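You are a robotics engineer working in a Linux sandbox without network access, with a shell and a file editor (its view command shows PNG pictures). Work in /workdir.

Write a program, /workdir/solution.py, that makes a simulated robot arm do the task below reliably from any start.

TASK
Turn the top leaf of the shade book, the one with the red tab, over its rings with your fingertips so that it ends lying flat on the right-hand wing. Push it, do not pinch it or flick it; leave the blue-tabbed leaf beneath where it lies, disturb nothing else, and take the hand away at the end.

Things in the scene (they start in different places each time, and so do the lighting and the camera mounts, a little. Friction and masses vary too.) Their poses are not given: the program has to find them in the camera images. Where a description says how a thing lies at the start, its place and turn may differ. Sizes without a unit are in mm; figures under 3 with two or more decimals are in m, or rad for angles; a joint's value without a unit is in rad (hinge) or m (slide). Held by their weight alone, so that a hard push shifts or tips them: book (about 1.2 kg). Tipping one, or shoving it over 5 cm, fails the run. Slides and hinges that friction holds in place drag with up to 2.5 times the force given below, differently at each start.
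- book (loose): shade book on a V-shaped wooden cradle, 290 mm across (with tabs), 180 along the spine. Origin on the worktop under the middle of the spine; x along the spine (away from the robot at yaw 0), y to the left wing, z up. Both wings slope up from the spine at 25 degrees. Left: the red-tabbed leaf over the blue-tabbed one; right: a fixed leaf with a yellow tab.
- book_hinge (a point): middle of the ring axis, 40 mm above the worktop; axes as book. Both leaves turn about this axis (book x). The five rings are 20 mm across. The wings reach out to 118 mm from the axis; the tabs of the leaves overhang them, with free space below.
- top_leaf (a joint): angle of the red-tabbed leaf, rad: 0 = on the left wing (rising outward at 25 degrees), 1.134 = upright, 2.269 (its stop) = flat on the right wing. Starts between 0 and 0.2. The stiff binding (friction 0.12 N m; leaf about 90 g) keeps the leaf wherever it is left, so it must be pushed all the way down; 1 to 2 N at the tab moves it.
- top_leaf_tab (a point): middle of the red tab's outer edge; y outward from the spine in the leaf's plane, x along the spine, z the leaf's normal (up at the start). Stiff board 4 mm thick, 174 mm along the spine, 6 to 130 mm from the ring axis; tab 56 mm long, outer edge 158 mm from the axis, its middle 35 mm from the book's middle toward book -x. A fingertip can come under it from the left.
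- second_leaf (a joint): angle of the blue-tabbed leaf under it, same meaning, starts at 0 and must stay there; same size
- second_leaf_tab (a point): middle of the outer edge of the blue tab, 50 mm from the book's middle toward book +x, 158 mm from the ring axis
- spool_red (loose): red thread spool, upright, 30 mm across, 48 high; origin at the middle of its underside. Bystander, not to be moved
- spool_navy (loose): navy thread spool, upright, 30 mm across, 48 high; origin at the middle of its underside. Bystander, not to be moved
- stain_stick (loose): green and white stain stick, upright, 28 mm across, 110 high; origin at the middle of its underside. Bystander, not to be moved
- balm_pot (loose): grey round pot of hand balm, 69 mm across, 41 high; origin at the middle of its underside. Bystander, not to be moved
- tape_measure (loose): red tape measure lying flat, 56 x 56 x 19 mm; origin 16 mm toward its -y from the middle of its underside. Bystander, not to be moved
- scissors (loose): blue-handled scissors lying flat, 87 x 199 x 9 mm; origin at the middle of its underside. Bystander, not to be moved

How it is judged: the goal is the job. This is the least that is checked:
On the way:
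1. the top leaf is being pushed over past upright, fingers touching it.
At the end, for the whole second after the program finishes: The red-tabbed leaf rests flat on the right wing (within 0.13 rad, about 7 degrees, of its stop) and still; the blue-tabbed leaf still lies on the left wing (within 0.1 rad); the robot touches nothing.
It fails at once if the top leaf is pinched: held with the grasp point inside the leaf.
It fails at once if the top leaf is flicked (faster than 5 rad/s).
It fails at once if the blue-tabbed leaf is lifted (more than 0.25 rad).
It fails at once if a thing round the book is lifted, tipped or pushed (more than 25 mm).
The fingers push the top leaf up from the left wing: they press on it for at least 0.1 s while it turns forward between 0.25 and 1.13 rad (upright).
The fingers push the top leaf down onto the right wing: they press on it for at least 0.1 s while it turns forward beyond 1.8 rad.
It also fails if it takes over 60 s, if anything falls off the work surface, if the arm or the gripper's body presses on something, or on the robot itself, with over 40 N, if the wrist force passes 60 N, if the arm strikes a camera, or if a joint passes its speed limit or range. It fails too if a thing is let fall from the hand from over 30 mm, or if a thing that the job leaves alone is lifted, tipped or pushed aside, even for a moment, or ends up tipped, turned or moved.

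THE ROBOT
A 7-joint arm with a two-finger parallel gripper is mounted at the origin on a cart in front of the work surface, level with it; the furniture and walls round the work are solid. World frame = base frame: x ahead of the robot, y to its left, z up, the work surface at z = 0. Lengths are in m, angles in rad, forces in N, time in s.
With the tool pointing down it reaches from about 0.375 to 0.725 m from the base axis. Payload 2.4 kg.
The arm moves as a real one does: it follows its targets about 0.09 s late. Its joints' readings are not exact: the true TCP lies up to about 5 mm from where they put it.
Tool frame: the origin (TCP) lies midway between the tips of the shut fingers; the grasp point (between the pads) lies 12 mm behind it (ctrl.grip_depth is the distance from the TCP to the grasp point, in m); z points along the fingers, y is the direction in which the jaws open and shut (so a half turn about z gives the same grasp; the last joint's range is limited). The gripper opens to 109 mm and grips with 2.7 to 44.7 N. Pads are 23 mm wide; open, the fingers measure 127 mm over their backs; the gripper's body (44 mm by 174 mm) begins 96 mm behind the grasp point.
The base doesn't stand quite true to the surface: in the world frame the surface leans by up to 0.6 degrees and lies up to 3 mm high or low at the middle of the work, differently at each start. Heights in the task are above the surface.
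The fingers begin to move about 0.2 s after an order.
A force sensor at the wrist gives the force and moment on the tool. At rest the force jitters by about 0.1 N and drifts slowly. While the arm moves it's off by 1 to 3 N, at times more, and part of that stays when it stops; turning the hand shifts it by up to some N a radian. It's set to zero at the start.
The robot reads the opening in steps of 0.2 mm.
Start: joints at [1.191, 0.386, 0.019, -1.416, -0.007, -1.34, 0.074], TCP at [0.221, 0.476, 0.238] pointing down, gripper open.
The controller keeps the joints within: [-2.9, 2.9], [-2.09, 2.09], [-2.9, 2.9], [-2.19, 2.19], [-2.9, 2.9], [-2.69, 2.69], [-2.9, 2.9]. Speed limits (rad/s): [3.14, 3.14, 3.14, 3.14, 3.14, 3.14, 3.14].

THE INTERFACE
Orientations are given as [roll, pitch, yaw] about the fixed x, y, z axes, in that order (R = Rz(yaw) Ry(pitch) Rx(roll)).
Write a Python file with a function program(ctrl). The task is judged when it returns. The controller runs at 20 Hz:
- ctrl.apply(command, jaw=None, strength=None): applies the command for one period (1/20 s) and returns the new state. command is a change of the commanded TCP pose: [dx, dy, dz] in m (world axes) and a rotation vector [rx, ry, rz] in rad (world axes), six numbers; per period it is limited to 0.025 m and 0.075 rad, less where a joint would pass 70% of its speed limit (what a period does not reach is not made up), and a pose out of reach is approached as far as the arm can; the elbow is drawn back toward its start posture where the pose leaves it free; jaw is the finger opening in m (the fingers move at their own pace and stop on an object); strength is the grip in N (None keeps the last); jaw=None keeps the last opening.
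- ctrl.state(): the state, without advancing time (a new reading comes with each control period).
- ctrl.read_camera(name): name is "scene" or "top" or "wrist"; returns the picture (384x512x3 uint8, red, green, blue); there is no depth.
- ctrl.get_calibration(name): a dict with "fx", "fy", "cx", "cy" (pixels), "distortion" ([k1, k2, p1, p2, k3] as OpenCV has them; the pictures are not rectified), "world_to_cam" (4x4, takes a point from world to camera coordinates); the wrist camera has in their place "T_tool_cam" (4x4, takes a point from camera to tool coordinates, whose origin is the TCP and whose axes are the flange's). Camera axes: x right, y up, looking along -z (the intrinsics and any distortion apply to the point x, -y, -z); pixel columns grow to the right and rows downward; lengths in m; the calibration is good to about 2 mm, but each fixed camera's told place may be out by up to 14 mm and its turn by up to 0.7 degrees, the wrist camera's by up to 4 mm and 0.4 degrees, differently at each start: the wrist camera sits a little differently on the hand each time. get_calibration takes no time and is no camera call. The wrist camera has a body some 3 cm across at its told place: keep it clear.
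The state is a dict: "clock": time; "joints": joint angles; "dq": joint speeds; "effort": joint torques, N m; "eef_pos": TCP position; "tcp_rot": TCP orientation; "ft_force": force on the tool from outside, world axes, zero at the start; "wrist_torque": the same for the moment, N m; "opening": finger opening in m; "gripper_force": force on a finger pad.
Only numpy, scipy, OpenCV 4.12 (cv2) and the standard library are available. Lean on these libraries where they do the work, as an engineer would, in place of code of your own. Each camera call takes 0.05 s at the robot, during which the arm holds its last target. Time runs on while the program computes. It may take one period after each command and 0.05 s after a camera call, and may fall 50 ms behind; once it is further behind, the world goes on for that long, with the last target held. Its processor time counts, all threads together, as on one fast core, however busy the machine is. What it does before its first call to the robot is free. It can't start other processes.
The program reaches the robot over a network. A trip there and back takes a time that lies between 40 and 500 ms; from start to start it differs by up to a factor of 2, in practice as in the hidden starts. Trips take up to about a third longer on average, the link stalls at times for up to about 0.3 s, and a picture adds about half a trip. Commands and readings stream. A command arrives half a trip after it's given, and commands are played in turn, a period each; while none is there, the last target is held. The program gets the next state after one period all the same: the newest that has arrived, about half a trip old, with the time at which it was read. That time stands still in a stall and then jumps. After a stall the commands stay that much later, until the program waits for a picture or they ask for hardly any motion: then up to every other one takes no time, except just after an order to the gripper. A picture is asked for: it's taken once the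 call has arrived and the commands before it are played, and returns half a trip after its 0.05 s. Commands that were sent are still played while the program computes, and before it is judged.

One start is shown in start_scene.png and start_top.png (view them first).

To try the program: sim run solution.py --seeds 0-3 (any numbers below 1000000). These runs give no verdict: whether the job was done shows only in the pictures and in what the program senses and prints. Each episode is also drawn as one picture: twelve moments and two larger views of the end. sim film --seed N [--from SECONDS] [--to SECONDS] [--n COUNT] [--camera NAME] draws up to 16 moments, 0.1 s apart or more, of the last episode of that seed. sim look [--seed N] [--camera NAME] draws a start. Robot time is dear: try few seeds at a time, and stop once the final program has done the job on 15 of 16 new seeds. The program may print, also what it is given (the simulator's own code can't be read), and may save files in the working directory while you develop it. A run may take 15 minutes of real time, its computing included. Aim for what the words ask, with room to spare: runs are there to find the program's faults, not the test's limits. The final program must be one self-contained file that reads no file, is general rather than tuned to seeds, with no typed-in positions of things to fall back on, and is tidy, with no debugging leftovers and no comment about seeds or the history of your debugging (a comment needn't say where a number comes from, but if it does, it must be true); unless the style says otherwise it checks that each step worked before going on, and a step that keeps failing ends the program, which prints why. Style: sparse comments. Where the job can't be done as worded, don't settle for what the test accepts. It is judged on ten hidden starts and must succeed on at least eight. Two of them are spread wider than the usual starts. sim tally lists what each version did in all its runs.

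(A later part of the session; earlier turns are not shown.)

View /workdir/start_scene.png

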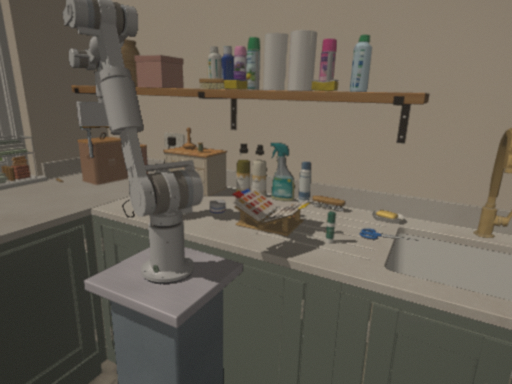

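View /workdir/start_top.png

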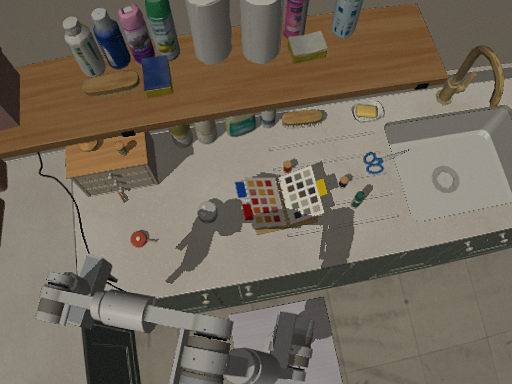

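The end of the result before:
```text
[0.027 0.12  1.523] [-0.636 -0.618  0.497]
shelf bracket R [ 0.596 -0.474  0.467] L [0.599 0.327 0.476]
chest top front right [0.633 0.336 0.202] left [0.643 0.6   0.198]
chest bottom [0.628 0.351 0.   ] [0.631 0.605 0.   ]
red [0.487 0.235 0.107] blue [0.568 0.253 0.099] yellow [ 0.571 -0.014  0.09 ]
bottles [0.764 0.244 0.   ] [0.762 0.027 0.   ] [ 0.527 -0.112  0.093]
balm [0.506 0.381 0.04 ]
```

```bash
cd /workdir; python3 -c "
import cv2,numpy as np
ims=[cv2.imread(f'pics/look_{i}.png') for i in range(1,7)]+[cv2.imread('start_top.png')]
for im in ims:
    h=cv2.cvtColor(im,cv2.COLOR_BGR2HSV)
    print('--')
    for n,m in dict(r=((h[...,0]<6)|(h[...,0]>172))&(h[...,1]>170),b=(h[...,0]>100)&(h[...,0]<125)&(h[...,1]>150),y=(h[...,0]>22)&(h[...,0]<36)&(h[...,1]>170)).items():
        m=(m&(h[...,2]>50)).astype('u1');m[:120]=0
        k,l,st,c=cv2.connectedComponentsWithStats(m)
        print(n,[(c[i].round().astype(int).tolist(),int(st[i,4]),np.median(h[l==i],0).astype(int).tolist()) for i in range(1,k) if st[i,4]>25])
"
```

```text
--
r [([249, 212], 26, [1, 226, 113]), ([240, 221], 113, [1, 238, 124]), ([258, 223], 26, [1, 221, 113]), ([268, 233], 27, [1, 219, 114]), ([154, 259], 112, [5, 178, 150])]
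b [([378, 165], 120, [105, 201, 113]), ([235, 199], 121, [109, 224, 117])]
y [([317, 209], 134, [25, 236, 175])]
--
r [([189, 197], 29, [2, 224, 130]), ([202, 203], 31, [2, 223, 128]), ([184, 209], 125, [1, 237, 148]), ([215, 209], 28, [2, 227, 128]), ([125, 240], 48, [5, 185, 142])]
b [([361, 144], 123, [104, 197, 104]), ([173, 188], 120, [108, 221, 126])]
y [([252, 169], 123, [25, 241, 164])]
--
r [([225, 182], 26, [1, 225, 113]), ([216, 192], 111, [1, 239, 112]), ([245, 201], 27, [1, 224, 113]), ([141, 248], 100, [5, 181, 156])]
b [([368, 162], 135, [104, 197, 117]), ([213, 169], 106, [109, 228, 105])]
y [([292, 174], 123, [26, 228, 185])]
--
r [([226, 192], 28, [1, 221, 122]), ([219, 203], 123, [1, 237, 130]), ([238, 200], 26, [1, 221, 122]), ([249, 207], 27, [1, 216, 122]), ([136, 250], 133, [5, 178, 145])]
b [([370, 155], 120, [105, 206, 112]), ([212, 180], 106, [109, 225, 111])]
y [([292, 174], 117, [24, 236, 153])]
--
r [([249, 195], 116, [1, 238, 161]), ([277, 205], 28, [1, 218, 149])]
b [([371, 166], 127, [104, 201, 136]), ([244, 173], 119, [108, 225, 145])]
y [([324, 177], 117, [30, 238, 162])]
--
r [([220, 199], 116, [1, 239, 156])]
b [([367, 163], 120, [104, 195, 128]), ([213, 179], 119, [109, 223, 144])]
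y [([292, 180], 108, [29, 239, 155])]
--
r [([248, 212], 123, [1, 236, 100]), ([276, 218], 27, [2, 228, 66]), ([138, 238], 105, [5, 181, 142])]
b [([373, 162], 121, [104, 200, 115]), ([241, 189], 110, [109, 225, 104])]
y [([321, 187], 129, [25, 234, 174])]
```

```bash
cd /workdir; cat > p1.py <<'E'
import numpy as np, cv2, pickle, itertools
from scipy.spatial.transform import Rotation as Rot
LOG=[];PICS=[]
def pose(s): return np.array(s['eef_pos']),Rot.from_euler('xyz',s['tcp_rot'])
class Arm:
    def __init__(s,c): s.c=c; s.p,s.R=pose(c.state())
    def step(s,p,R,jaw=None):
        st=s.c.apply(np.r_[p-s.p,(R*s.R.inv()).as_rotvec()],jaw=jaw); s.p,s.R=p,R; LOG.append((st,p,R.as_rotvec())); return st
    def move(s,p,R,v=.2,w=.8,jaw=None):
        p0,R0=s.p,s.R; rv=(R*R0.inv()).as_rotvec(); p=np.array(p)
        n=int(max(np.linalg.norm(p-p0)/v,np.linalg.norm(rv)/w,.3)*1.5*20)
        for i in range(1,n+1):
            t=i/n;t=t*t*(3-2*t); s.step(p0+t*(p-p0),Rot.from_rotvec(t*rv)*R0,jaw)
        for i in range(16): st=s.step(s.p,s.R)
        q,Q=pose(st); print(st['clock'],'err',q-p,(Q*R.inv()).as_rotvec(),st['joints'],st['ft_force'])
    def pic(s,n='wrist'):
        im=s.c.read_camera(n); PICS.append((n,s.c.get_calibration(n),s.c.state(),im)); return im
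def ori(back,up):
    z=-np.array(back,float);z/=np.linalg.norm(z);x=np.array(up,float);x-=z*(x@z);x/=np.linalg.norm(x)
    return Rot.from_matrix(np.c_[x,np.cross(z,x),z])
def program(ctrl):
    np.set_printoptions(precision=4,suppress=True,linewidth=200)
    a=Arm(ctrl); im=a.pic('top'); c=ctrl.get_calibration('top')
    h=cv2.cvtColor(im,cv2.COLOR_RGB2HSV)
    K=np.array([[c['fx'],0,c['cx']],[0,c['fy'],c['cy']],[0,0,1]]);T=np.linalg.inv(c['world_to_cam'])
    C=[]
    for m in (((h[...,0]<4)|(h[...,0]>172)),(h[...,0]>100)&(h[...,0]<125),(h[...,0]>22)&(h[...,0]<36)):
        k,l,st,cc=cv2.connectedComponentsWithStats((m&(h[...,1]>190)&(h[...,2]>50)).astype('u1'))
        u=cv2.undistortPoints(cc[1:][st[1:,4]>50][:,None],K,c['distortion'])[:,0]
        v=np.c_[u[:,0],-u[:,1],-np.ones(len(u))]@T[:3,:3].T
        C.append(T[:3,3]+v*((.1-T[2,3])/v[:,2])[:,None])
    r,b,y=min(itertools.product(*C),key=lambda t:abs(np.linalg.norm(t[0]-t[1])-.085)+abs(np.linalg.norm(t[2]-t[1])-.263))
    print(r,b,y); mid=(r+b)/4+y/2
    a.move([mid[0]-.075,mid[1]-.02,.23],ori([-.27,0,1],[1,0,0]),jaw=.108); a.pic()
    a.move(a.p,a.R,jaw=0.); a.pic()
    back=np.array([-.2,.68,.707]);R=ori(back,[0,0,1])
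    a.move(r+back*.11+[0,0,.02],R); a.pic();a.pic('scene');a.pic('top')
    a.move(r+back*.06,R); a.pic()
    a.move(r+[0,-.1,.14],R); a.pic()
    a.move(r+[0,-.25,.08],R); a.pic();a.pic('scene');a.pic('top')
    pickle.dump((LOG,PICS),open('d/p1.pkl','wb'))
E
sim run p1.py --seeds 0; python3 -c "
import cv2,pickle,numpy as np
L,P=pickle.load(open('d/p1.pkl','rb'))
im=[cv2.resize(p[3][...,::-1],(640,480),interpolation=cv2.INTER_CUBIC) for p in P[1:]]
while len(im)%3: im.append(im[0]*0)
cv2.imwrite('m.png',np.vstack([np.hstack(im[i:i+3]) for i in range(0,len(im),3)]))"
```

View /workdir/m.png

```text
seed 0: ran (18.9 s)
  peaks (forces smoothed over 0.04 s; joint_speed as a share of its limit): {'wrist_N': 1.12, 'joint_speed': 0.6}
  printed:
    [0.4359 0.0772 0.1   ] [0.514 0.076 0.1  ] [ 0.4243 -0.1767  0.1   ]
    5.225 err [0.0032 0.0004 0.0005] [-0.0035 -0.0016  0.0023] [ 0.4781 -0.0047 -0.5561 -1.9646  0.0192 -0.9163 -0.0907] [ 2.8801 -3.0329  0.9748]
    6.7583 err [ 0.0023 -0.0011  0.0002] [-0.0031 -0.0006 -0.0023] [ 0.382  -0.0168 -0.4678 -1.975   0.0144 -0.9181 -0.092 ] [ 2.7926 -2.5071  0.8227]
    10.3583 err [ 0.0023 -0.001   0.0002] [-0.001   0.0013 -0.0036] [ 0.9186  0.5023 -0.0492 -1.7256 -0.612  -1.4456  2.4058] [ 0.8514 -6.18    2.6505]
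    12.3167 err [0.0017 0.     0.0001] [-0.0017  0.0018 -0.0001] [ 0.9176  0.5643 -0.1292 -1.8331 -0.6332 -1.2604  2.4376] [ 0.9709 -5.5528  2.3111]
    14.5833 err [0.0025 0.0002 0.0002] [-0.0008  0.0014 -0.0003] [ 0.7785  0.3238 -0.2634 -1.913  -0.725  -1.2367  2.1654] [ 0.9065 -5.8299  2.1717]
    16.825 err [0.0029 0.0002 0.0003] [-0.001   0.0012 -0.0006] [ 0.5446  0.365  -0.421  -2.126  -0.9433 -0.8193  2.1574] [ 0.8604 -5.598   2.4432]
seed 0 drawn, picture: /workdir/pics/film_2_0.png
1 run
```

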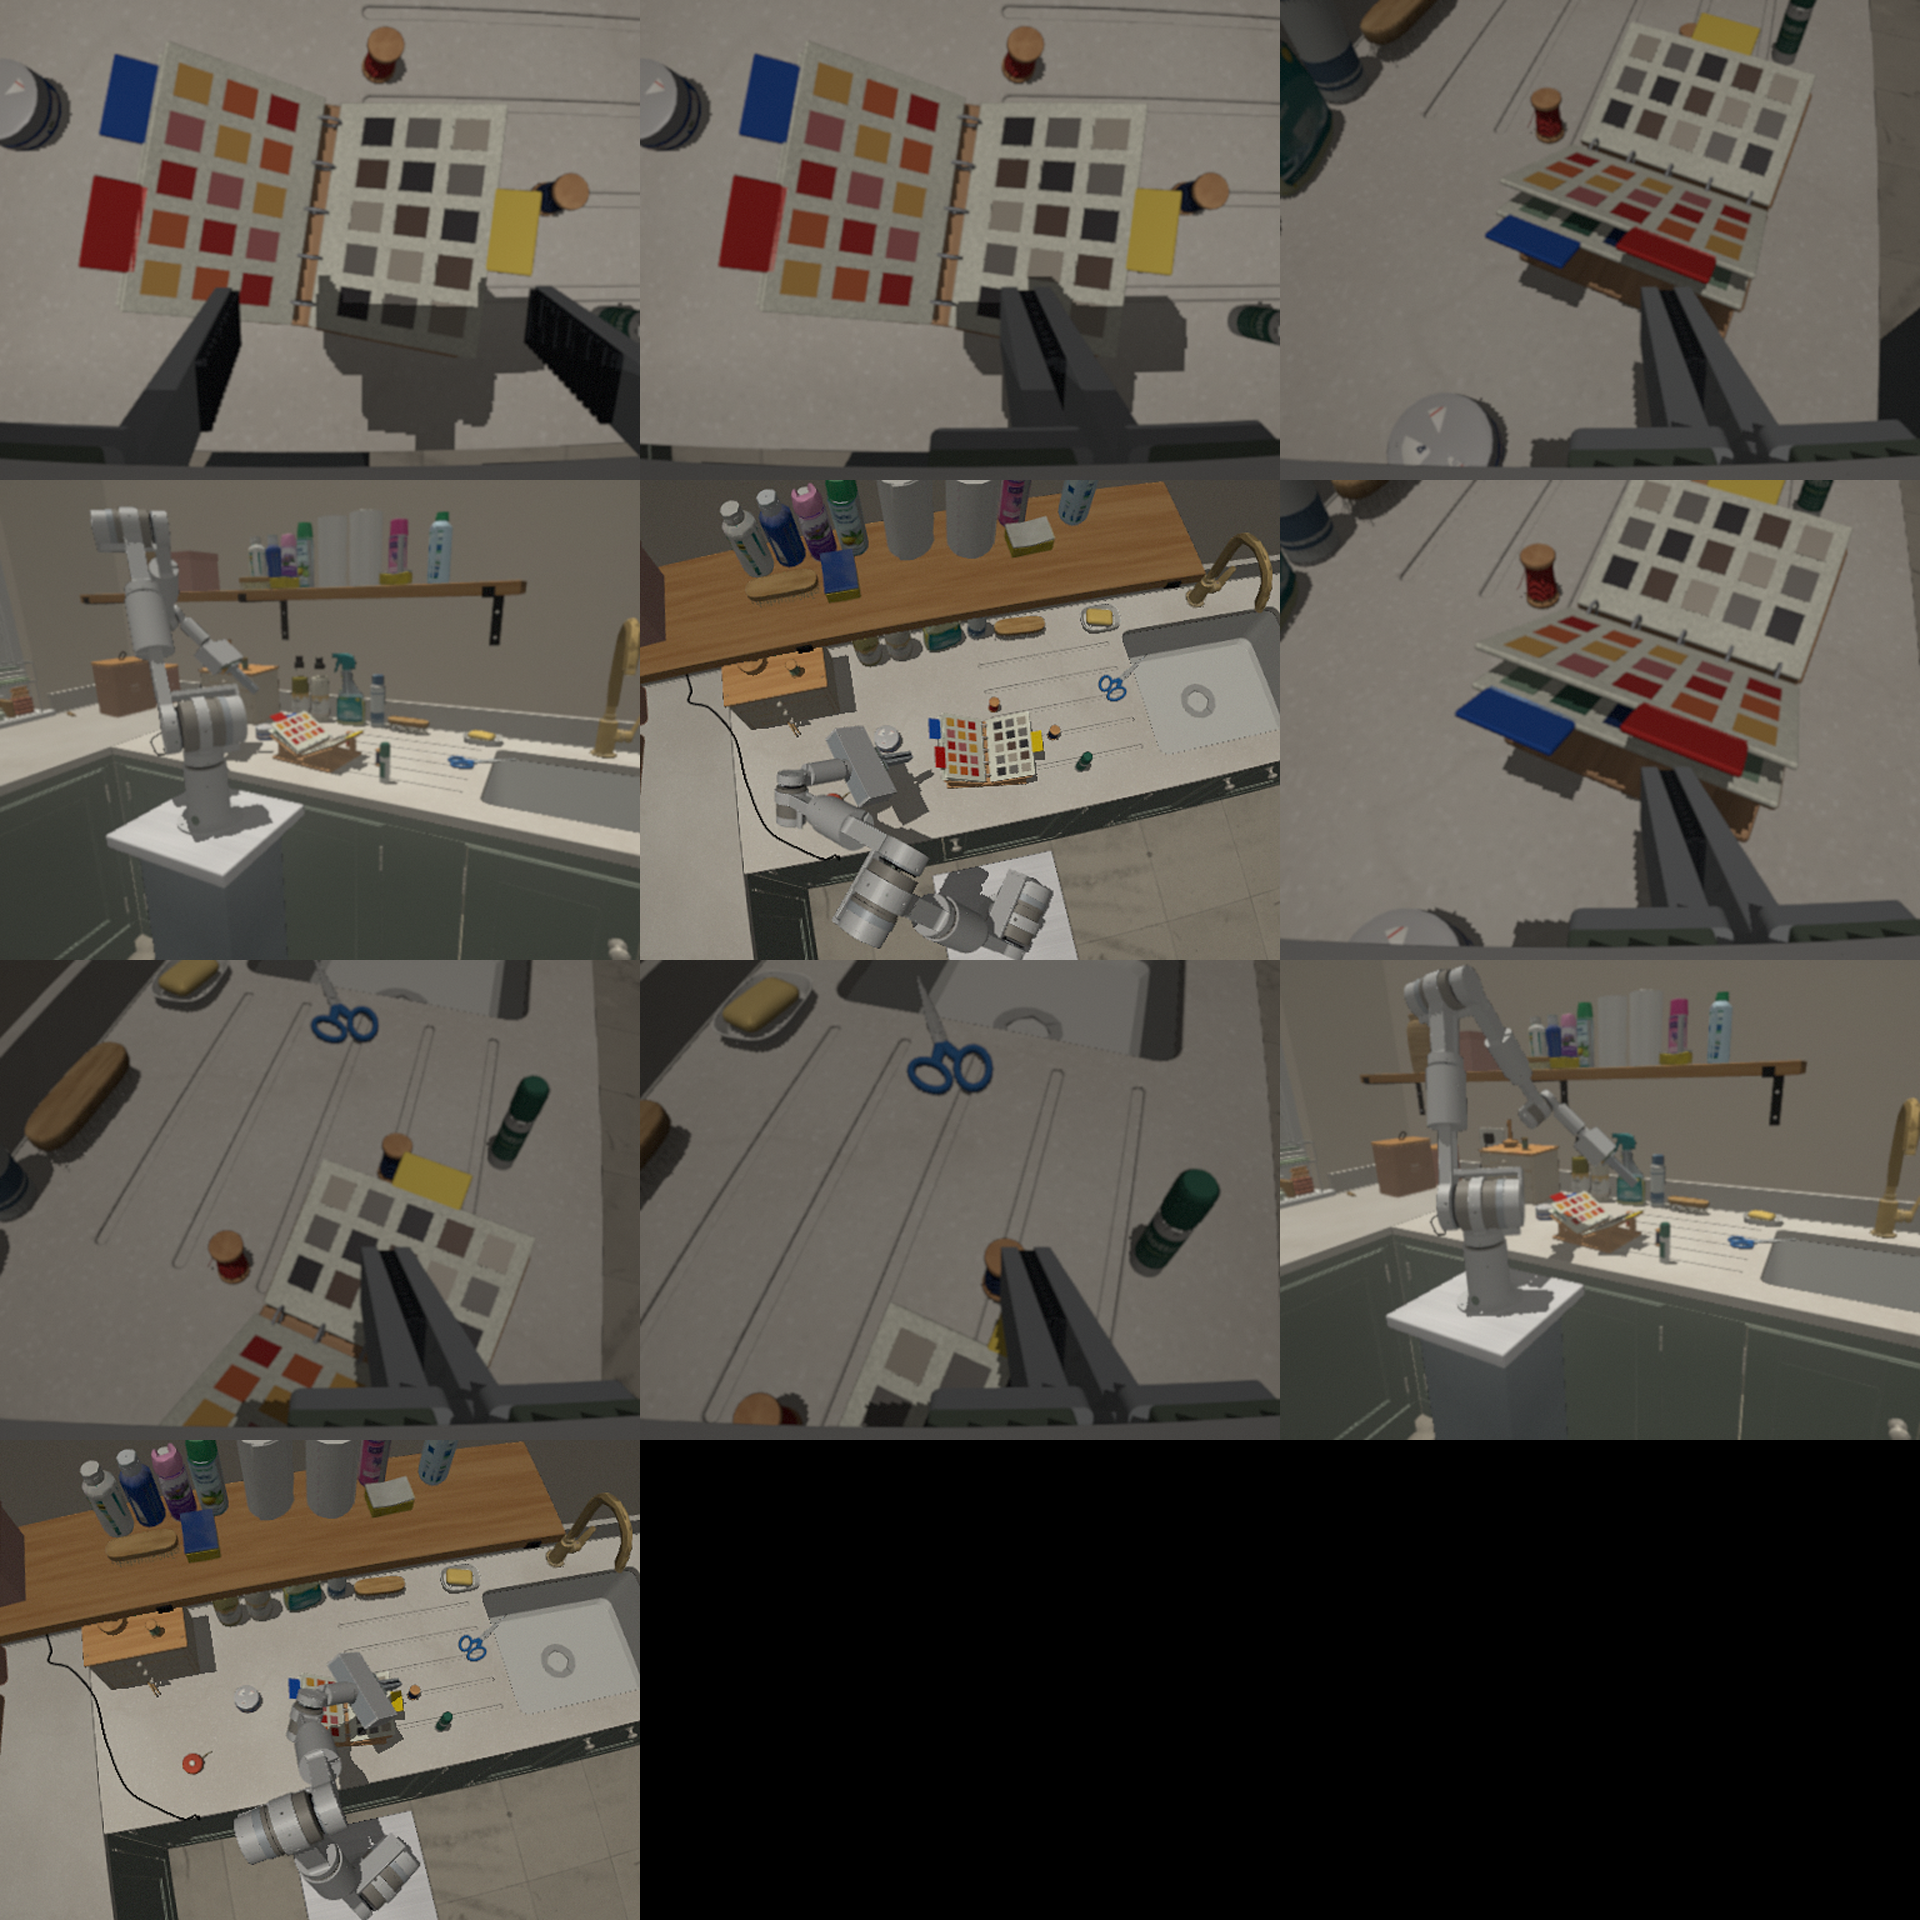

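```bash
cd /workdir; cat > kin.py <<'E'
import pickle,numpy as np
from scipy.spatial.transform import Rotation as Rot
from scipy.optimize import least_squares
import itertools
np.set_printoptions(precision=4,suppress=True,linewidth=200)
L,P=pickle.load(open('d/p1.pkl','rb'))
S=[l[0] for l in L[::6]]
Q=np.array([s['joints'] for s in S]);X=np.array([s['eef_pos'] for s in S]);R=Rot.from_euler('xyz',[s['tcp_rot'] for s in S])
best=[]
for sg in itertools.product([1,-1],repeat=7):
    r=Rot.identity(len(Q));Rs=[]
    for i in range(7):
        r=r*Rot.from_euler('zy'[i%2],sg[i]*Q[:,i]);Rs.append(r)
    t=r.inv()*R;best.append(((t*t.mean().inv()).magnitude().max(),sg,t.mean().as_rotvec(),Rs))
best.sort(key=lambda b:b[0]);e,sg,t,Rs=best[0];print(e,sg,t)
A=np.concatenate([np.tile([[0],[0],[1.]],(len(Q),1,1))]+[Rs[i].as_matrix()[:,:,2:] for i in (1,3,5)],2).reshape(-1,4)
x,*_=np.linalg.lstsq(A,X.ravel(),rcond=None);print(x,abs(A@x-X.ravel()).max())
for s,p,r in L[::4]: print(round(s['clock'],2),s['eef_pos'],p,s['ft_force'],abs(s['dq']).max().round(3),round(s['opening'],4))
E
python3 kin.py; python3 -c "
import cv2,pickle,numpy as np
L,P=pickle.load(open('d/p1.pkl','rb'))
print(P[1][1])
cv2.imwrite('m.png',np.vstack([cv2.resize(P[i][3][...,::-1],None,fx=2.5,fy=2.5,interpolation=cv2.INTER_CUBIC) for i in (2,6)]))"
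```

View /workdir/m.png

```text
1.120569168130785e-15 (1, 1, 1, -1, 1, -1, 1) [0.     0.     3.1416]
[0.1631 0.5746 0.3204 0.392 ] 0.04694722972064459
0.21 [0.2188 0.4772 0.2383] [0.2189 0.477  0.2382] [-0.0262  0.0122  0.0331] 0.001 0.1088
0.41 [0.2188 0.4772 0.2384] [0.2204 0.4717 0.2382] [-0.1804 -0.1152  0.14  ] 0.006 0.1088
0.6 [0.22   0.4763 0.2393] [0.2237 0.4601 0.238 ] [-1.0382  0.3567 -0.1967] 0.096 0.1081
0.81 [0.2242 0.4644 0.2387] [0.2286 0.4427 0.2377] [-0.9058  0.0845 -0.2389] 0.176 0.1081
1.0 [0.2292 0.4487 0.2383] [0.235  0.4203 0.2374] [ 0.3716  0.4775 -0.7108] 0.237 0.1081
1.23 [0.2355 0.4241 0.2378] [0.2427 0.3935 0.237 ] [ 0.7855  0.349  -0.1334] 0.284 0.1081
1.42 [0.2422 0.3999 0.2374] [0.2513 0.363  0.2365] [-0.0888  0.2089 -1.102 ] 0.313 0.1081
1.61 [0.2503 0.3717 0.2371] [0.2609 0.3296 0.236 ] [0.7102 1.5809 0.8464] 0.324 0.1081
1.79 [0.2587 0.342  0.2367] [0.271  0.2938 0.2355] [-0.3298  0.3769 -0.431 ] 0.322 0.1081
1.99 [0.2686 0.3071 0.2362] [0.2817 0.2564 0.2349] [1.3893 0.2755 0.335 ] 0.306 0.1081
2.23 [0.2812 0.2642 0.2355] [0.2926 0.218  0.2343] [ 0.4981 -0.8759  0.6997] 0.269 0.1081
2.42 [0.2923 0.2261 0.2349] [0.3036 0.1794 0.2338] [ 1.668  -0.4049 -0.6833] 0.228 0.1081
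2.62 [0.3029 0.1891 0.2343] [0.3145 0.1413 0.2332] [ 1.6084 -1.051   0.0926] 0.23 0.1081
2.82 [0.3148 0.1484 0.2336] [0.325  0.1042 0.2326] [ 2.3004 -0.574   0.3115] 0.306 0.1081
3.02 [0.3252 0.111  0.233 ] [0.335  0.069  0.2321] [ 1.93   -2.6952  2.3818] 0.248 0.1081
3.22 [0.3347 0.0774 0.2325] [0.3444 0.0362 0.2316] [ 1.7258 -2.7808  1.2936] 0.267 0.1081
3.4 [0.3434 0.0465 0.2322] [0.3528 0.0066 0.2312] [ 1.6985 -2.4249  1.3186] 0.268 0.1081
3.62 [0.3517 0.0132 0.2308] [ 0.3601 -0.0192  0.2308] [ 1.9803 -2.3227 -0.6783] 0.246 0.1081
3.82 [ 0.3601 -0.0134  0.2308] [ 0.3662 -0.0404  0.2304] [ 3.8651 -2.1984  0.5776] 0.25 0.1081
4.02 [ 0.3668 -0.036   0.2306] [ 0.3707 -0.0564  0.2302] [ 2.2552 -1.2876  1.3284] 0.256 0.1081
4.22 [ 0.3718 -0.0539  0.2304] [ 0.3736 -0.0666  0.2301] [ 2.9369 -3.3151  1.3883] 0.228 0.1081
4.42 [ 0.3752 -0.0656  0.2303] [ 0.3746 -0.0701  0.23  ] [ 1.9114 -2.1086  0.7744] 0.187 0.1081
4.62 [ 0.3767 -0.0711  0.2302] [ 0.3746 -0.0701  0.23  ] [ 2.5784 -2.7332  0.8246] 0.122 0.1081
4.83 [ 0.3778 -0.0708  0.2302] [ 0.3746 -0.0701  0.23  ] [ 2.5827 -2.5538  0.4942] 0.108 0.1081
5.03 [ 0.3787 -0.0689  0.2308] [ 0.3746 -0.0701  0.23  ] [ 2.6305 -2.5578  0.5357] 0.073 0.1081
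5.22 [ 0.3778 -0.0697  0.2305] [ 0.3746 -0.0701  0.23  ] [ 2.8801 -3.0329  0.9748] 0.099 0.1081
5.72 [ 0.3768 -0.0719  0.2303] [ 0.3746 -0.0701  0.23  ] [ 2.9563 -2.8291  0.9887] 0.044 0.1081
5.92 [ 0.3769 -0.0714  0.2302] [ 0.3746 -0.0701  0.23  ] [ 2.8956 -2.5478  0.9578] 0.076 0.1001
6.12 [ 0.3769 -0.0712  0.2302] [ 0.3746 -0.0701  0.23  ] [ 2.75   -2.4957  0.7647] 0.071 0.0715
6.31 [ 0.377  -0.0712  0.2302] [ 0.3746 -0.0701  0.23  ] [ 2.7025 -2.5638  0.6709] 0.067 0.0446
6.52 [ 0.377  -0.0711  0.2302] [ 0.3746 -0.0701  0.23  ] [ 2.7689 -2.5599  0.7349] 0.064 0.0139
6.72 [ 0.377  -0.0711  0.2302] [ 0.3746 -0.0701  0.23  ] [ 2.8963 -2.5465  0.8117] 0.064 0.0005
7.17 [ 0.377  -0.0711  0.2302] [ 0.375  -0.0679  0.2297] [ 2.8139 -2.4334  0.871 ] 0.01 0.0005
7.36 [ 0.3768 -0.0709  0.2299] [ 0.3766 -0.0587  0.2283] [ 3.0416 -2.7497  0.9948] 0.344 0.0005
7.54 [ 0.3779 -0.0646  0.2288] [ 0.3793 -0.0435  0.2261] [ 3.0242 -2.4116  0.6322] 0.917 0.0005
7.78 [ 0.3808 -0.0478  0.2263] [ 0.3828 -0.0237  0.2233] [ 2.6024 -3.0713  0.9687] 1.435 0.0005
7.97 [ 0.3842 -0.0292  0.2236] [ 0.3869 -0.0006  0.2199] [ 1.8908 -3.8001  0.939 ] 1.792 0.0005
8.17 [ 0.3883 -0.0072  0.2215] [0.3914 0.0247 0.2162] [ 1.2548 -4.079   1.7694] 1.883 0.0005
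8.38 [0.3928 0.0197 0.2175] [0.396  0.0507 0.2125] [ 2.1491 -5.8394  2.0636] 1.707 0.0005
8.57 [0.3969 0.0481 0.2124] [0.4005 0.0763 0.2088] [ 2.5263 -5.0335  0.3704] 1.402 0.0005
8.78 [0.4015 0.0739 0.2085] [0.4047 0.1001 0.2053] [ 4.2524 -5.2272  1.8005] 1.103 0.0005
8.96 [0.4059 0.096  0.2054] [0.4084 0.1209 0.2023] [ 1.2649 -6.7321  1.9642] 0.8 0.0005
9.17 [0.4097 0.1192 0.2017] [0.4113 0.1373 0.1999] [ 1.8674 -5.7958  1.815 ] 0.552 0.0005
9.38 [0.4129 0.137  0.1989] [0.4132 0.1481 0.1983] [ 1.0686 -5.703   2.532 ] 0.371 0.0005
9.57 [0.4149 0.148  0.1974] [0.4139 0.152  0.1978] [ 1.3636 -5.7509  2.1743] 0.245 0.0005
9.75 [0.416  0.1511 0.1975] [0.4139 0.152  0.1978] [ 0.9417 -6.1135  2.3385] 0.085 0.0005
9.97 [0.416  0.1509 0.1981] [0.4139 0.152  0.1978] [ 0.4083 -6.0363  2.6522] 0.067 0.0005
10.17 [0.4161 0.1509 0.1981] [0.4139 0.152  0.1978] [ 0.6931 -5.9425  2.6566] 0.056 0.0005
10.36 [0.4161 0.1509 0.198 ] [0.4139 0.152  0.1978] [ 0.8514 -6.18    2.6505] 0.055 0.0005
11.28 [0.4169 0.1511 0.1973] [0.418  0.1378 0.1747] [ 0.0159 -5.5485  3.7355] 0.142 0.0005
11.47 [0.4211 0.1381 0.1731] [0.4235 0.1191 0.1443] [ 1.1162 -5.9068  0.16  ] 0.539 0.0005
11.68 [0.4262 0.1185 0.1464] [0.4239 0.118  0.1424] [ 1.3584 -7.8683  2.8371] 0.203 0.0005
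11.86 [0.427  0.1162 0.1429] [0.4239 0.118  0.1424] [ 0.8294 -5.8988  2.5581] 0.037 0.0005
12.06 [0.4267 0.1167 0.1429] [0.4239 0.118  0.1424] [ 1.0626 -5.6285  2.2008] 0.034 0.0005
12.26 [0.4258 0.1176 0.1426] [0.4239 0.118  0.1424] [ 0.9168 -5.3381  2.4318] 0.041 0.0005
12.67 [0.4257 0.1171 0.1425] [0.4243 0.1124 0.1463] [ 0.7832 -5.7588  2.4176] 0.006 0.0005
12.89 [0.4266 0.1141 0.1444] [0.4262 0.091  0.1611] [ 0.3485 -5.3379  1.7764] 0.102 0.0005
13.1 [0.4285 0.0924 0.1597] [0.4288 0.0602 0.1825] [ 1.253  -4.4853  1.8208] 0.252 0.0005
13.29 [0.431  0.0629 0.1803] [0.4316 0.0267 0.2057] [ 1.3326 -5.7358  1.1939] 0.3 0.0005
13.5 [0.4338 0.0278 0.2045] [ 0.4341 -0.0024  0.2258] [ 0.1864 -5.1578  2.0805] 0.321 0.0005
13.7 [ 0.4362 -0.0025  0.225 ] [ 0.4356 -0.0203  0.2382] [ 0.7717 -6.0636  2.3264] 0.264 0.0005
13.88 [ 0.4376 -0.021   0.2372] [ 0.4359 -0.0228  0.24  ] [ 0.0046 -6.522   2.4576] 0.14 0.0005
14.1 [ 0.4382 -0.0244  0.2402] [ 0.4359 -0.0228  0.24  ] [ 0.6192 -5.4534  2.6886] 0.004 0.0005
14.3 [ 0.4382 -0.0238  0.2402] [ 0.4359 -0.0228  0.24  ] [ 0.7528 -5.4862  2.4996] 0.006 0.0005
14.49 [ 0.4384 -0.0225  0.2402] [ 0.4359 -0.0228  0.24  ] [ 0.8579 -5.703   2.5431] 0.012 0.0005
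14.94 [ 0.4382 -0.0238  0.2402] [ 0.4359 -0.0258  0.2388] [ 0.7553 -5.9745  2.3155] 0.007 0.0005
15.12 [ 0.4383 -0.0258  0.239 ] [ 0.4359 -0.0463  0.2306] [ 0.4304 -4.9371  2.6744] 0.131 0.0005
15.34 [ 0.4384 -0.0475  0.2305] [ 0.4359 -0.0792  0.2174] [ 0.1021 -5.7411  1.6697] 0.363 0.0005
15.52 [ 0.4384 -0.076   0.2195] [ 0.4359 -0.1164  0.2026] [-0.1778 -5.643   2.5627] 0.479 0.0005
15.73 [ 0.4378 -0.116   0.2051] [ 0.4359 -0.1494  0.1894] [ 2.4212 -5.5362  3.1248] 0.437 0.0005
15.94 [ 0.4381 -0.1473  0.1923] [ 0.4359 -0.1699  0.1812] [ 1.0557 -5.4402  2.0785] 0.428 0.0005
16.12 [ 0.437  -0.1702  0.184 ] [ 0.4359 -0.1728  0.18  ] [ 0.9875 -6.2759  1.9977] 0.248 0.0005
16.34 [ 0.4379 -0.1747  0.1807] [ 0.4359 -0.1728  0.18  ] [ 0.8496 -5.9159  2.6598] 0.011 0.0005
16.54 [ 0.4383 -0.1739  0.1804] [ 0.4359 -0.1728  0.18  ] [ 0.6922 -5.6988  2.4797] 0.015 0.0005
16.73 [ 0.4388 -0.1726  0.1803] [ 0.4359 -0.1728  0.18  ] [ 0.9384 -5.3393  2.5852] 0.013 0.0005
{'fx': 401.21433840239206, 'fy': 401.21433840239206, 'cx': 256.07052273042274, 'cy': 194.5767842532976, 'distortion': array([-0.09541586,  0.        ,  0.        ,  0.        ,  0.        ]), 'T_tool_cam': array([[-8.82579518e-04,  9.74028478e-01,  2.26423819e-01,
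         6.67143315e-02],
       [ 9.99999368e-01,  1.01735206e-03, -4.78531447e-04,
        -2.33781170e-02],
       [-6.96455995e-04,  2.26423254e-01, -9.74028760e-01,
        -1.78062583e-01],
       [ 0.00000000e+00,  0.00000000e+00,  0.00000000e+00,
         1.00000000e+00]])}
```

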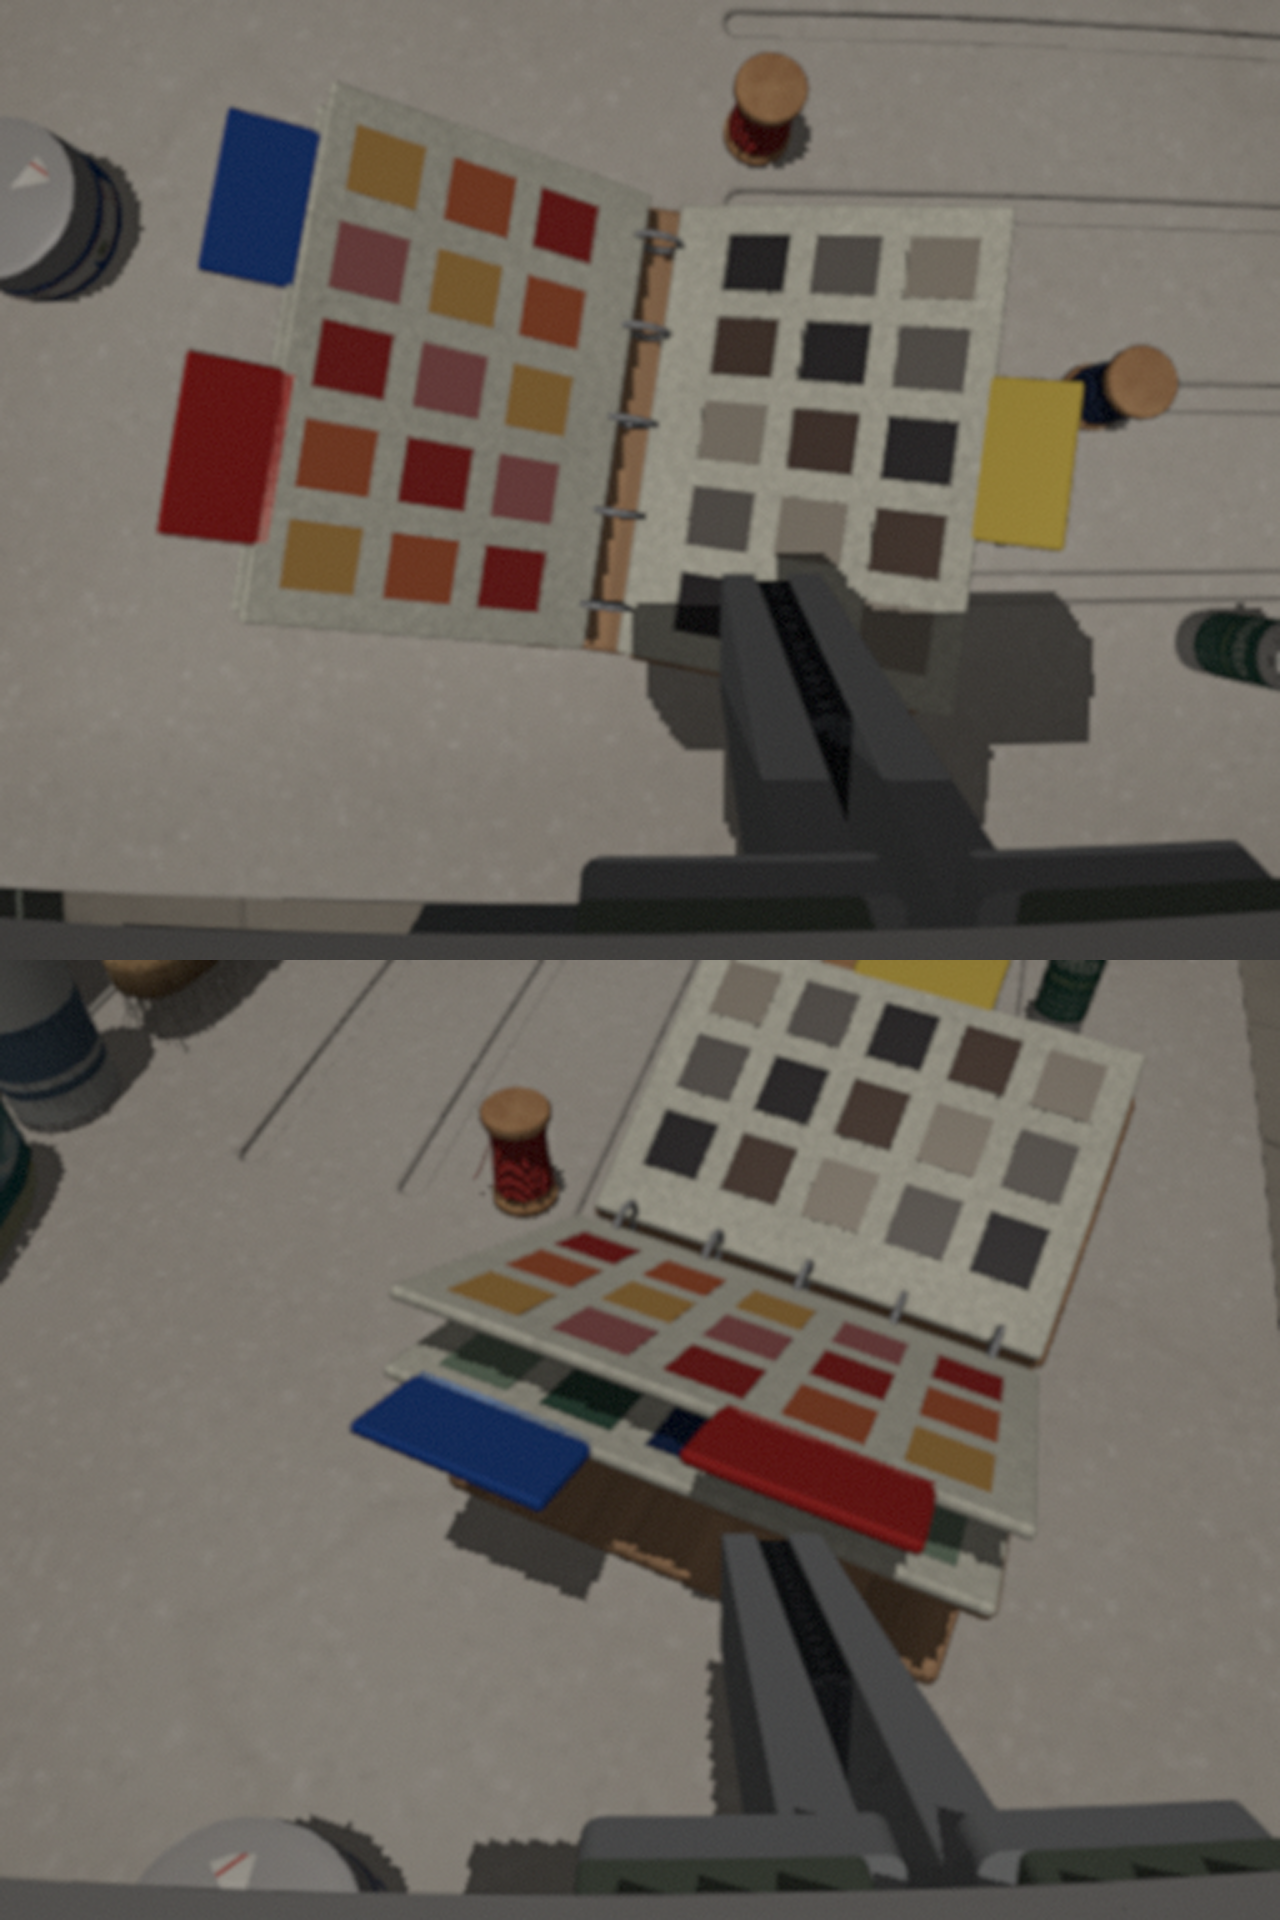

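```bash
cd /workdir; cat >> kin.py <<'E'
print('======')
A=np.concatenate([np.tile(np.eye(3),(len(Q),1,1))]+[r.as_matrix() for r in Rs],2).reshape(-1,24)
x,*_=np.linalg.lstsq(A,X.ravel(),rcond=1e-7);print(x.reshape(8,3),abs(A@x-X.ravel()).max())
import cv2
def ray(i,p):
    n,c,s,im=P[i];K=np.array([[c['fx'],0,c['cx']],[0,c['fy'],c['cy']],[0,0,1]])
    u=cv2.undistortPoints((np.array([[p]],float)-.75)/2.5,K,c['distortion'])[0,0]
    W=np.eye(4);W[:3,:3]=Rot.from_euler('xyz',s['tcp_rot']).as_matrix();W[:3,3]=s['eef_pos']
    T=W@c['T_tool_cam'];v=T[:3,:3]@[u[0],-u[1],-1]
    return T[:3,3],v/np.linalg.norm(v),W
def tri(a,b):
    A=0;B=0;rr=(ray(2,a),ray(6,(b[0],b[1]-960)))
    for o,v,_ in rr:
        M=np.eye(3)-np.outer(v,v);A=A+M;B=B+M@o
    p=np.linalg.solve(A,B);return p,np.linalg.norm(np.cross(p-o,v)).round(4)
for n,a,b in [('blue o far',(230,108),(352,1425)),('blue o near',(199,269),(541,1503)),('blue i near',(293,287),(590,1448)),('red o far',(189,351),(683,1452)),('red o near',(157,533),(922,1546)),('red i near',(268,544),(936,1486)),('red i far',(293,374),(728,1407)),('yel i near',(974,541),(994,1008)),('rleaf near..',(1013,209),(700,955)),('ring mid',(633,420),(804,1266)),('ring far',(660,236),(626,1206)),('ring near',(606,604),(998,1329))]: print(n,*tri(a,b))
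for p in [(722,577),(822,575)]:
    o,v,W=ray(2,p);Wi=np.linalg.inv(W);o=Wi[:3,:3]@o+Wi[:3,3];v=Wi[:3,:3]@v;print('tip',o-v*o[2]/v[2])
for p in [(993,378),(1084,381),(1064,549),(974,541)]:
    o,v,W=ray(2,p);print([o+v*(z-o[2])/v[2] for z in (.09,.102)])
E
python3 kin.py | sed -n '/=====/,$p'
```

View /workdir/pics/film_2_0.png

```text
======
[[ 0.     -0.      0.1129]
 [-0.      0.0318  0.1129]
 [-0.      0.0318  0.2338]
 [ 0.     -0.0316  0.2338]
 [ 0.     -0.0316  0.178 ]
 [-0.     -0.018   0.178 ]
 [ 0.     -0.018   0.1693]
 [-0.      0.      0.1693]] 1.0512424264419451e-15
blue o far [0.5332 0.0868 0.104 ] 0.0015
blue o near [0.4793 0.0948 0.1045] 0.0018
blue i near [0.4761 0.0683 0.0901] 0.0017
red o far [0.4477 0.0861 0.1287] 0.0014
red o near [0.3938 0.0945 0.1291] 0.0016
red i near [0.39   0.0675 0.1109] 0.0013
red i far [0.4428 0.06   0.1118] 0.0012
yel i near [ 0.3899 -0.1578  0.0941] 0.0014
rleaf near.. [ 0.5074 -0.1795  0.0795] 0.003
ring mid [ 0.4351 -0.0459  0.0531] 0.0024
ring far [ 0.5034 -0.0559  0.0533] 0.0021
ring near [ 0.3672 -0.036   0.0547] 0.0016
tip [ 0.0081 -0.0082  0.    ]
tip [0.0084 0.0105 0.    ]
[array([ 0.4429, -0.1664,  0.09  ]), array([ 0.4412, -0.1621,  0.102 ])]
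[array([ 0.4421, -0.1981,  0.09  ]), array([ 0.4404, -0.1926,  0.102 ])]
[array([ 0.3856, -0.1899,  0.09  ]), array([ 0.3859, -0.1847,  0.102 ])]
[array([ 0.3885, -0.159 ,  0.09  ]), array([ 0.3887, -0.1549,  0.102 ])]
```

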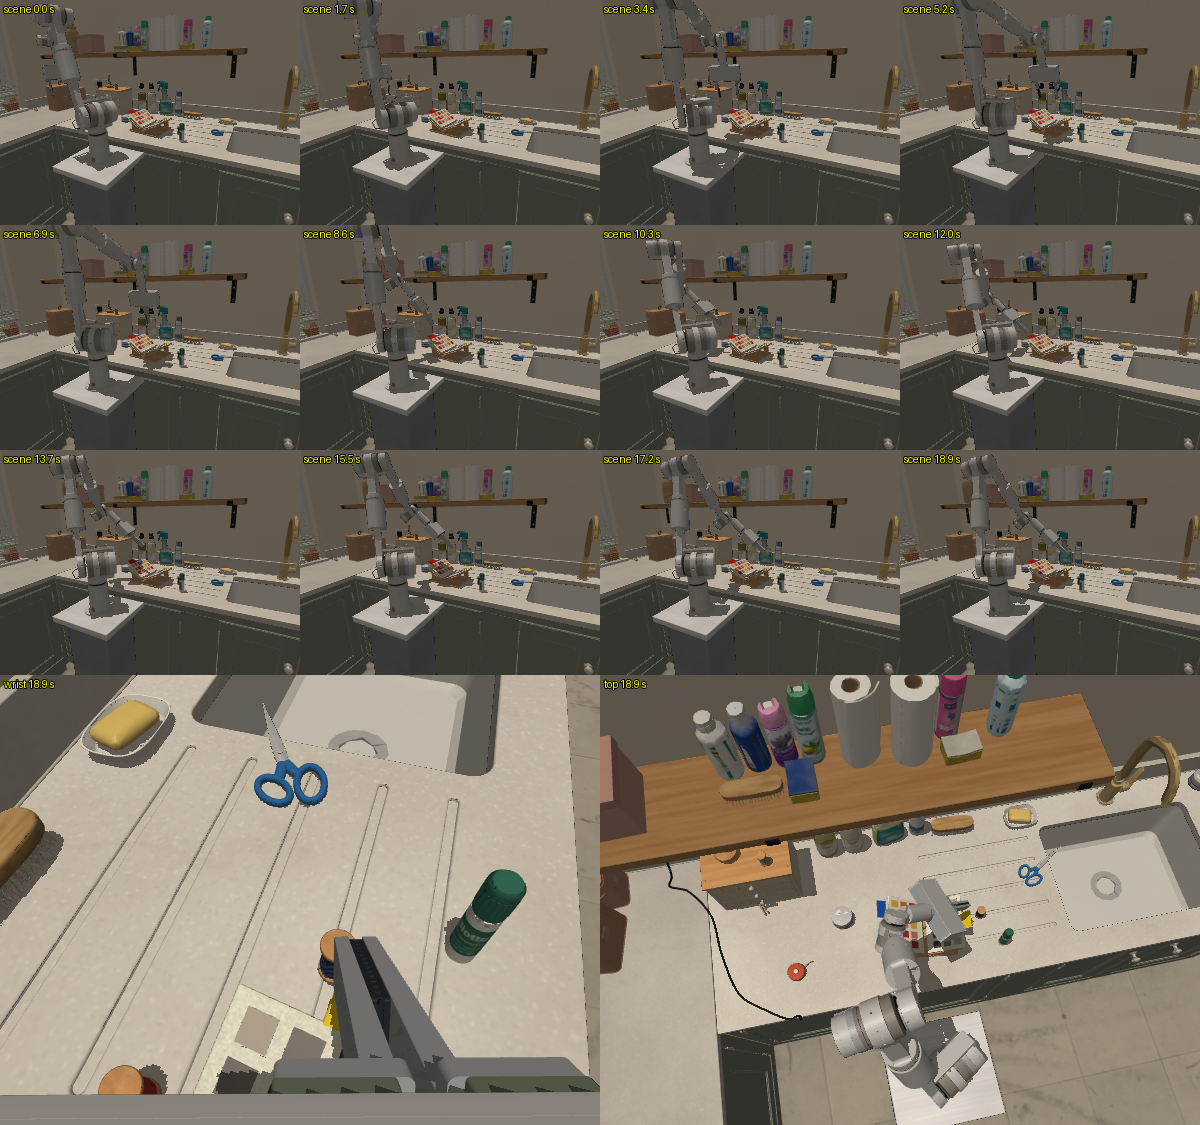

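```bash
cd /workdir; for s in $(seq 100 139); do sim look --seed $s --camera top; done > looks.txt; cat > spread.py <<'E'
import cv2,numpy as np,pickle,itertools
d=pickle.load(open('d/p0.pkl','rb'));c,ref=d['top']
K=np.array([[c['fx'],0,c['cx']],[0,c['fy'],c['cy']],[0,0,1]]);T=np.linalg.inv(c['world_to_cam'])
sift=cv2.SIFT_create();g=lambda i:cv2.equalizeHist(cv2.cvtColor(i,cv2.COLOR_RGB2GRAY))
k0,d0=sift.detectAndCompute(g(ref),None);out=[];A=[]
for f in [l.split()[1] for l in open('looks.txt')]:
    im=cv2.imread(f)[...,::-1].copy();k,dd=sift.detectAndCompute(g(im),None)
    m=[a for a,b in cv2.BFMatcher().knnMatch(dd,d0,2) if a.distance<.75*b.distance]
    H,_=cv2.findHomography(np.float32([k[a.queryIdx].pt for a in m]),np.float32([k0[a.trainIdx].pt for a in m]),cv2.RANSAC,4)
    im=cv2.warpPerspective(im,H,(512,384));out.append(im[100:290,50:400,::-1])
    h=cv2.cvtColor(im,cv2.COLOR_RGB2HSV);C=[]
    for m in (((h[...,0]<4)|(h[...,0]>172)),(h[...,0]>100)&(h[...,0]<125),(h[...,0]>21)&(h[...,0]<36)):
        k,l,st,cc=cv2.connectedComponentsWithStats((m&(h[...,1]>190)&(h[...,2]>40)).astype('u1'))
        u=cv2.undistortPoints(cc[1:][st[1:,4]>40][:,None],K,c['distortion'])[:,0]
        v=np.c_[u[:,0],-u[:,1],-np.ones(len(u))]@T[:3,:3].T
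        C.append(T[:3,3]+v*((.1-T[2,3])/v[:,2])[:,None])
    r,b,y=min(itertools.product(*C),key=lambda t:abs(np.linalg.norm(t[0]-t[1])-.085)+abs(np.linalg.norm(t[2]-t[1])-.263))
    yaw=np.arctan2(*(b-y)[1::-1])-np.arctan2(.26,.05);A.append([*((b+y)/2)[:2]-[.025,0],yaw,r[0],r[1]])
A=np.array(A);print(A.round(3),A.min(0),A.max(0))
cv2.imwrite('m.png',np.vstack([np.hstack(out[i:i+5]) for i in range(0,40,5)]))
E
python3 spread.py
```

View /workdir/m.png

```text
Traceback (most recent call last):
  File "/workdir/spread.py", line 14, in <module>
    u=cv2.undistortPoints(cc[1:][st[1:,4]>40][:,None],K,c['distortion'])[:,0]
      ~~~~~~~~~~~~~~~~~~~^^^^^^^^^^^^^^^^^^^^^^^^^^^^^^^^^^^^^^^^^^^^^^^
cv2.error: OpenCV(4.12.0) /io/opencv/modules/calib3d/src/undistort.dispatch.cpp:347: error: (-215:Assertion failed) CV_IS_MAT(_src) && CV_IS_MAT(_dst) && (_src->rows == 1 || _src->cols == 1) && (_dst->rows == 1 || _dst->cols == 1) && _src->cols + _src->rows - 1 == _dst->rows + _dst->cols - 1 && (CV_MAT_TYPE(_src->type) == CV_32FC2 || CV_MAT_TYPE(_src->type) == CV_64FC2) && (CV_MAT_TYPE(_dst->type) == CV_32FC2 || CV_MAT_TYPE(_dst->type) == CV_64FC2) in function 'cvUndistortPointsInternal'
```

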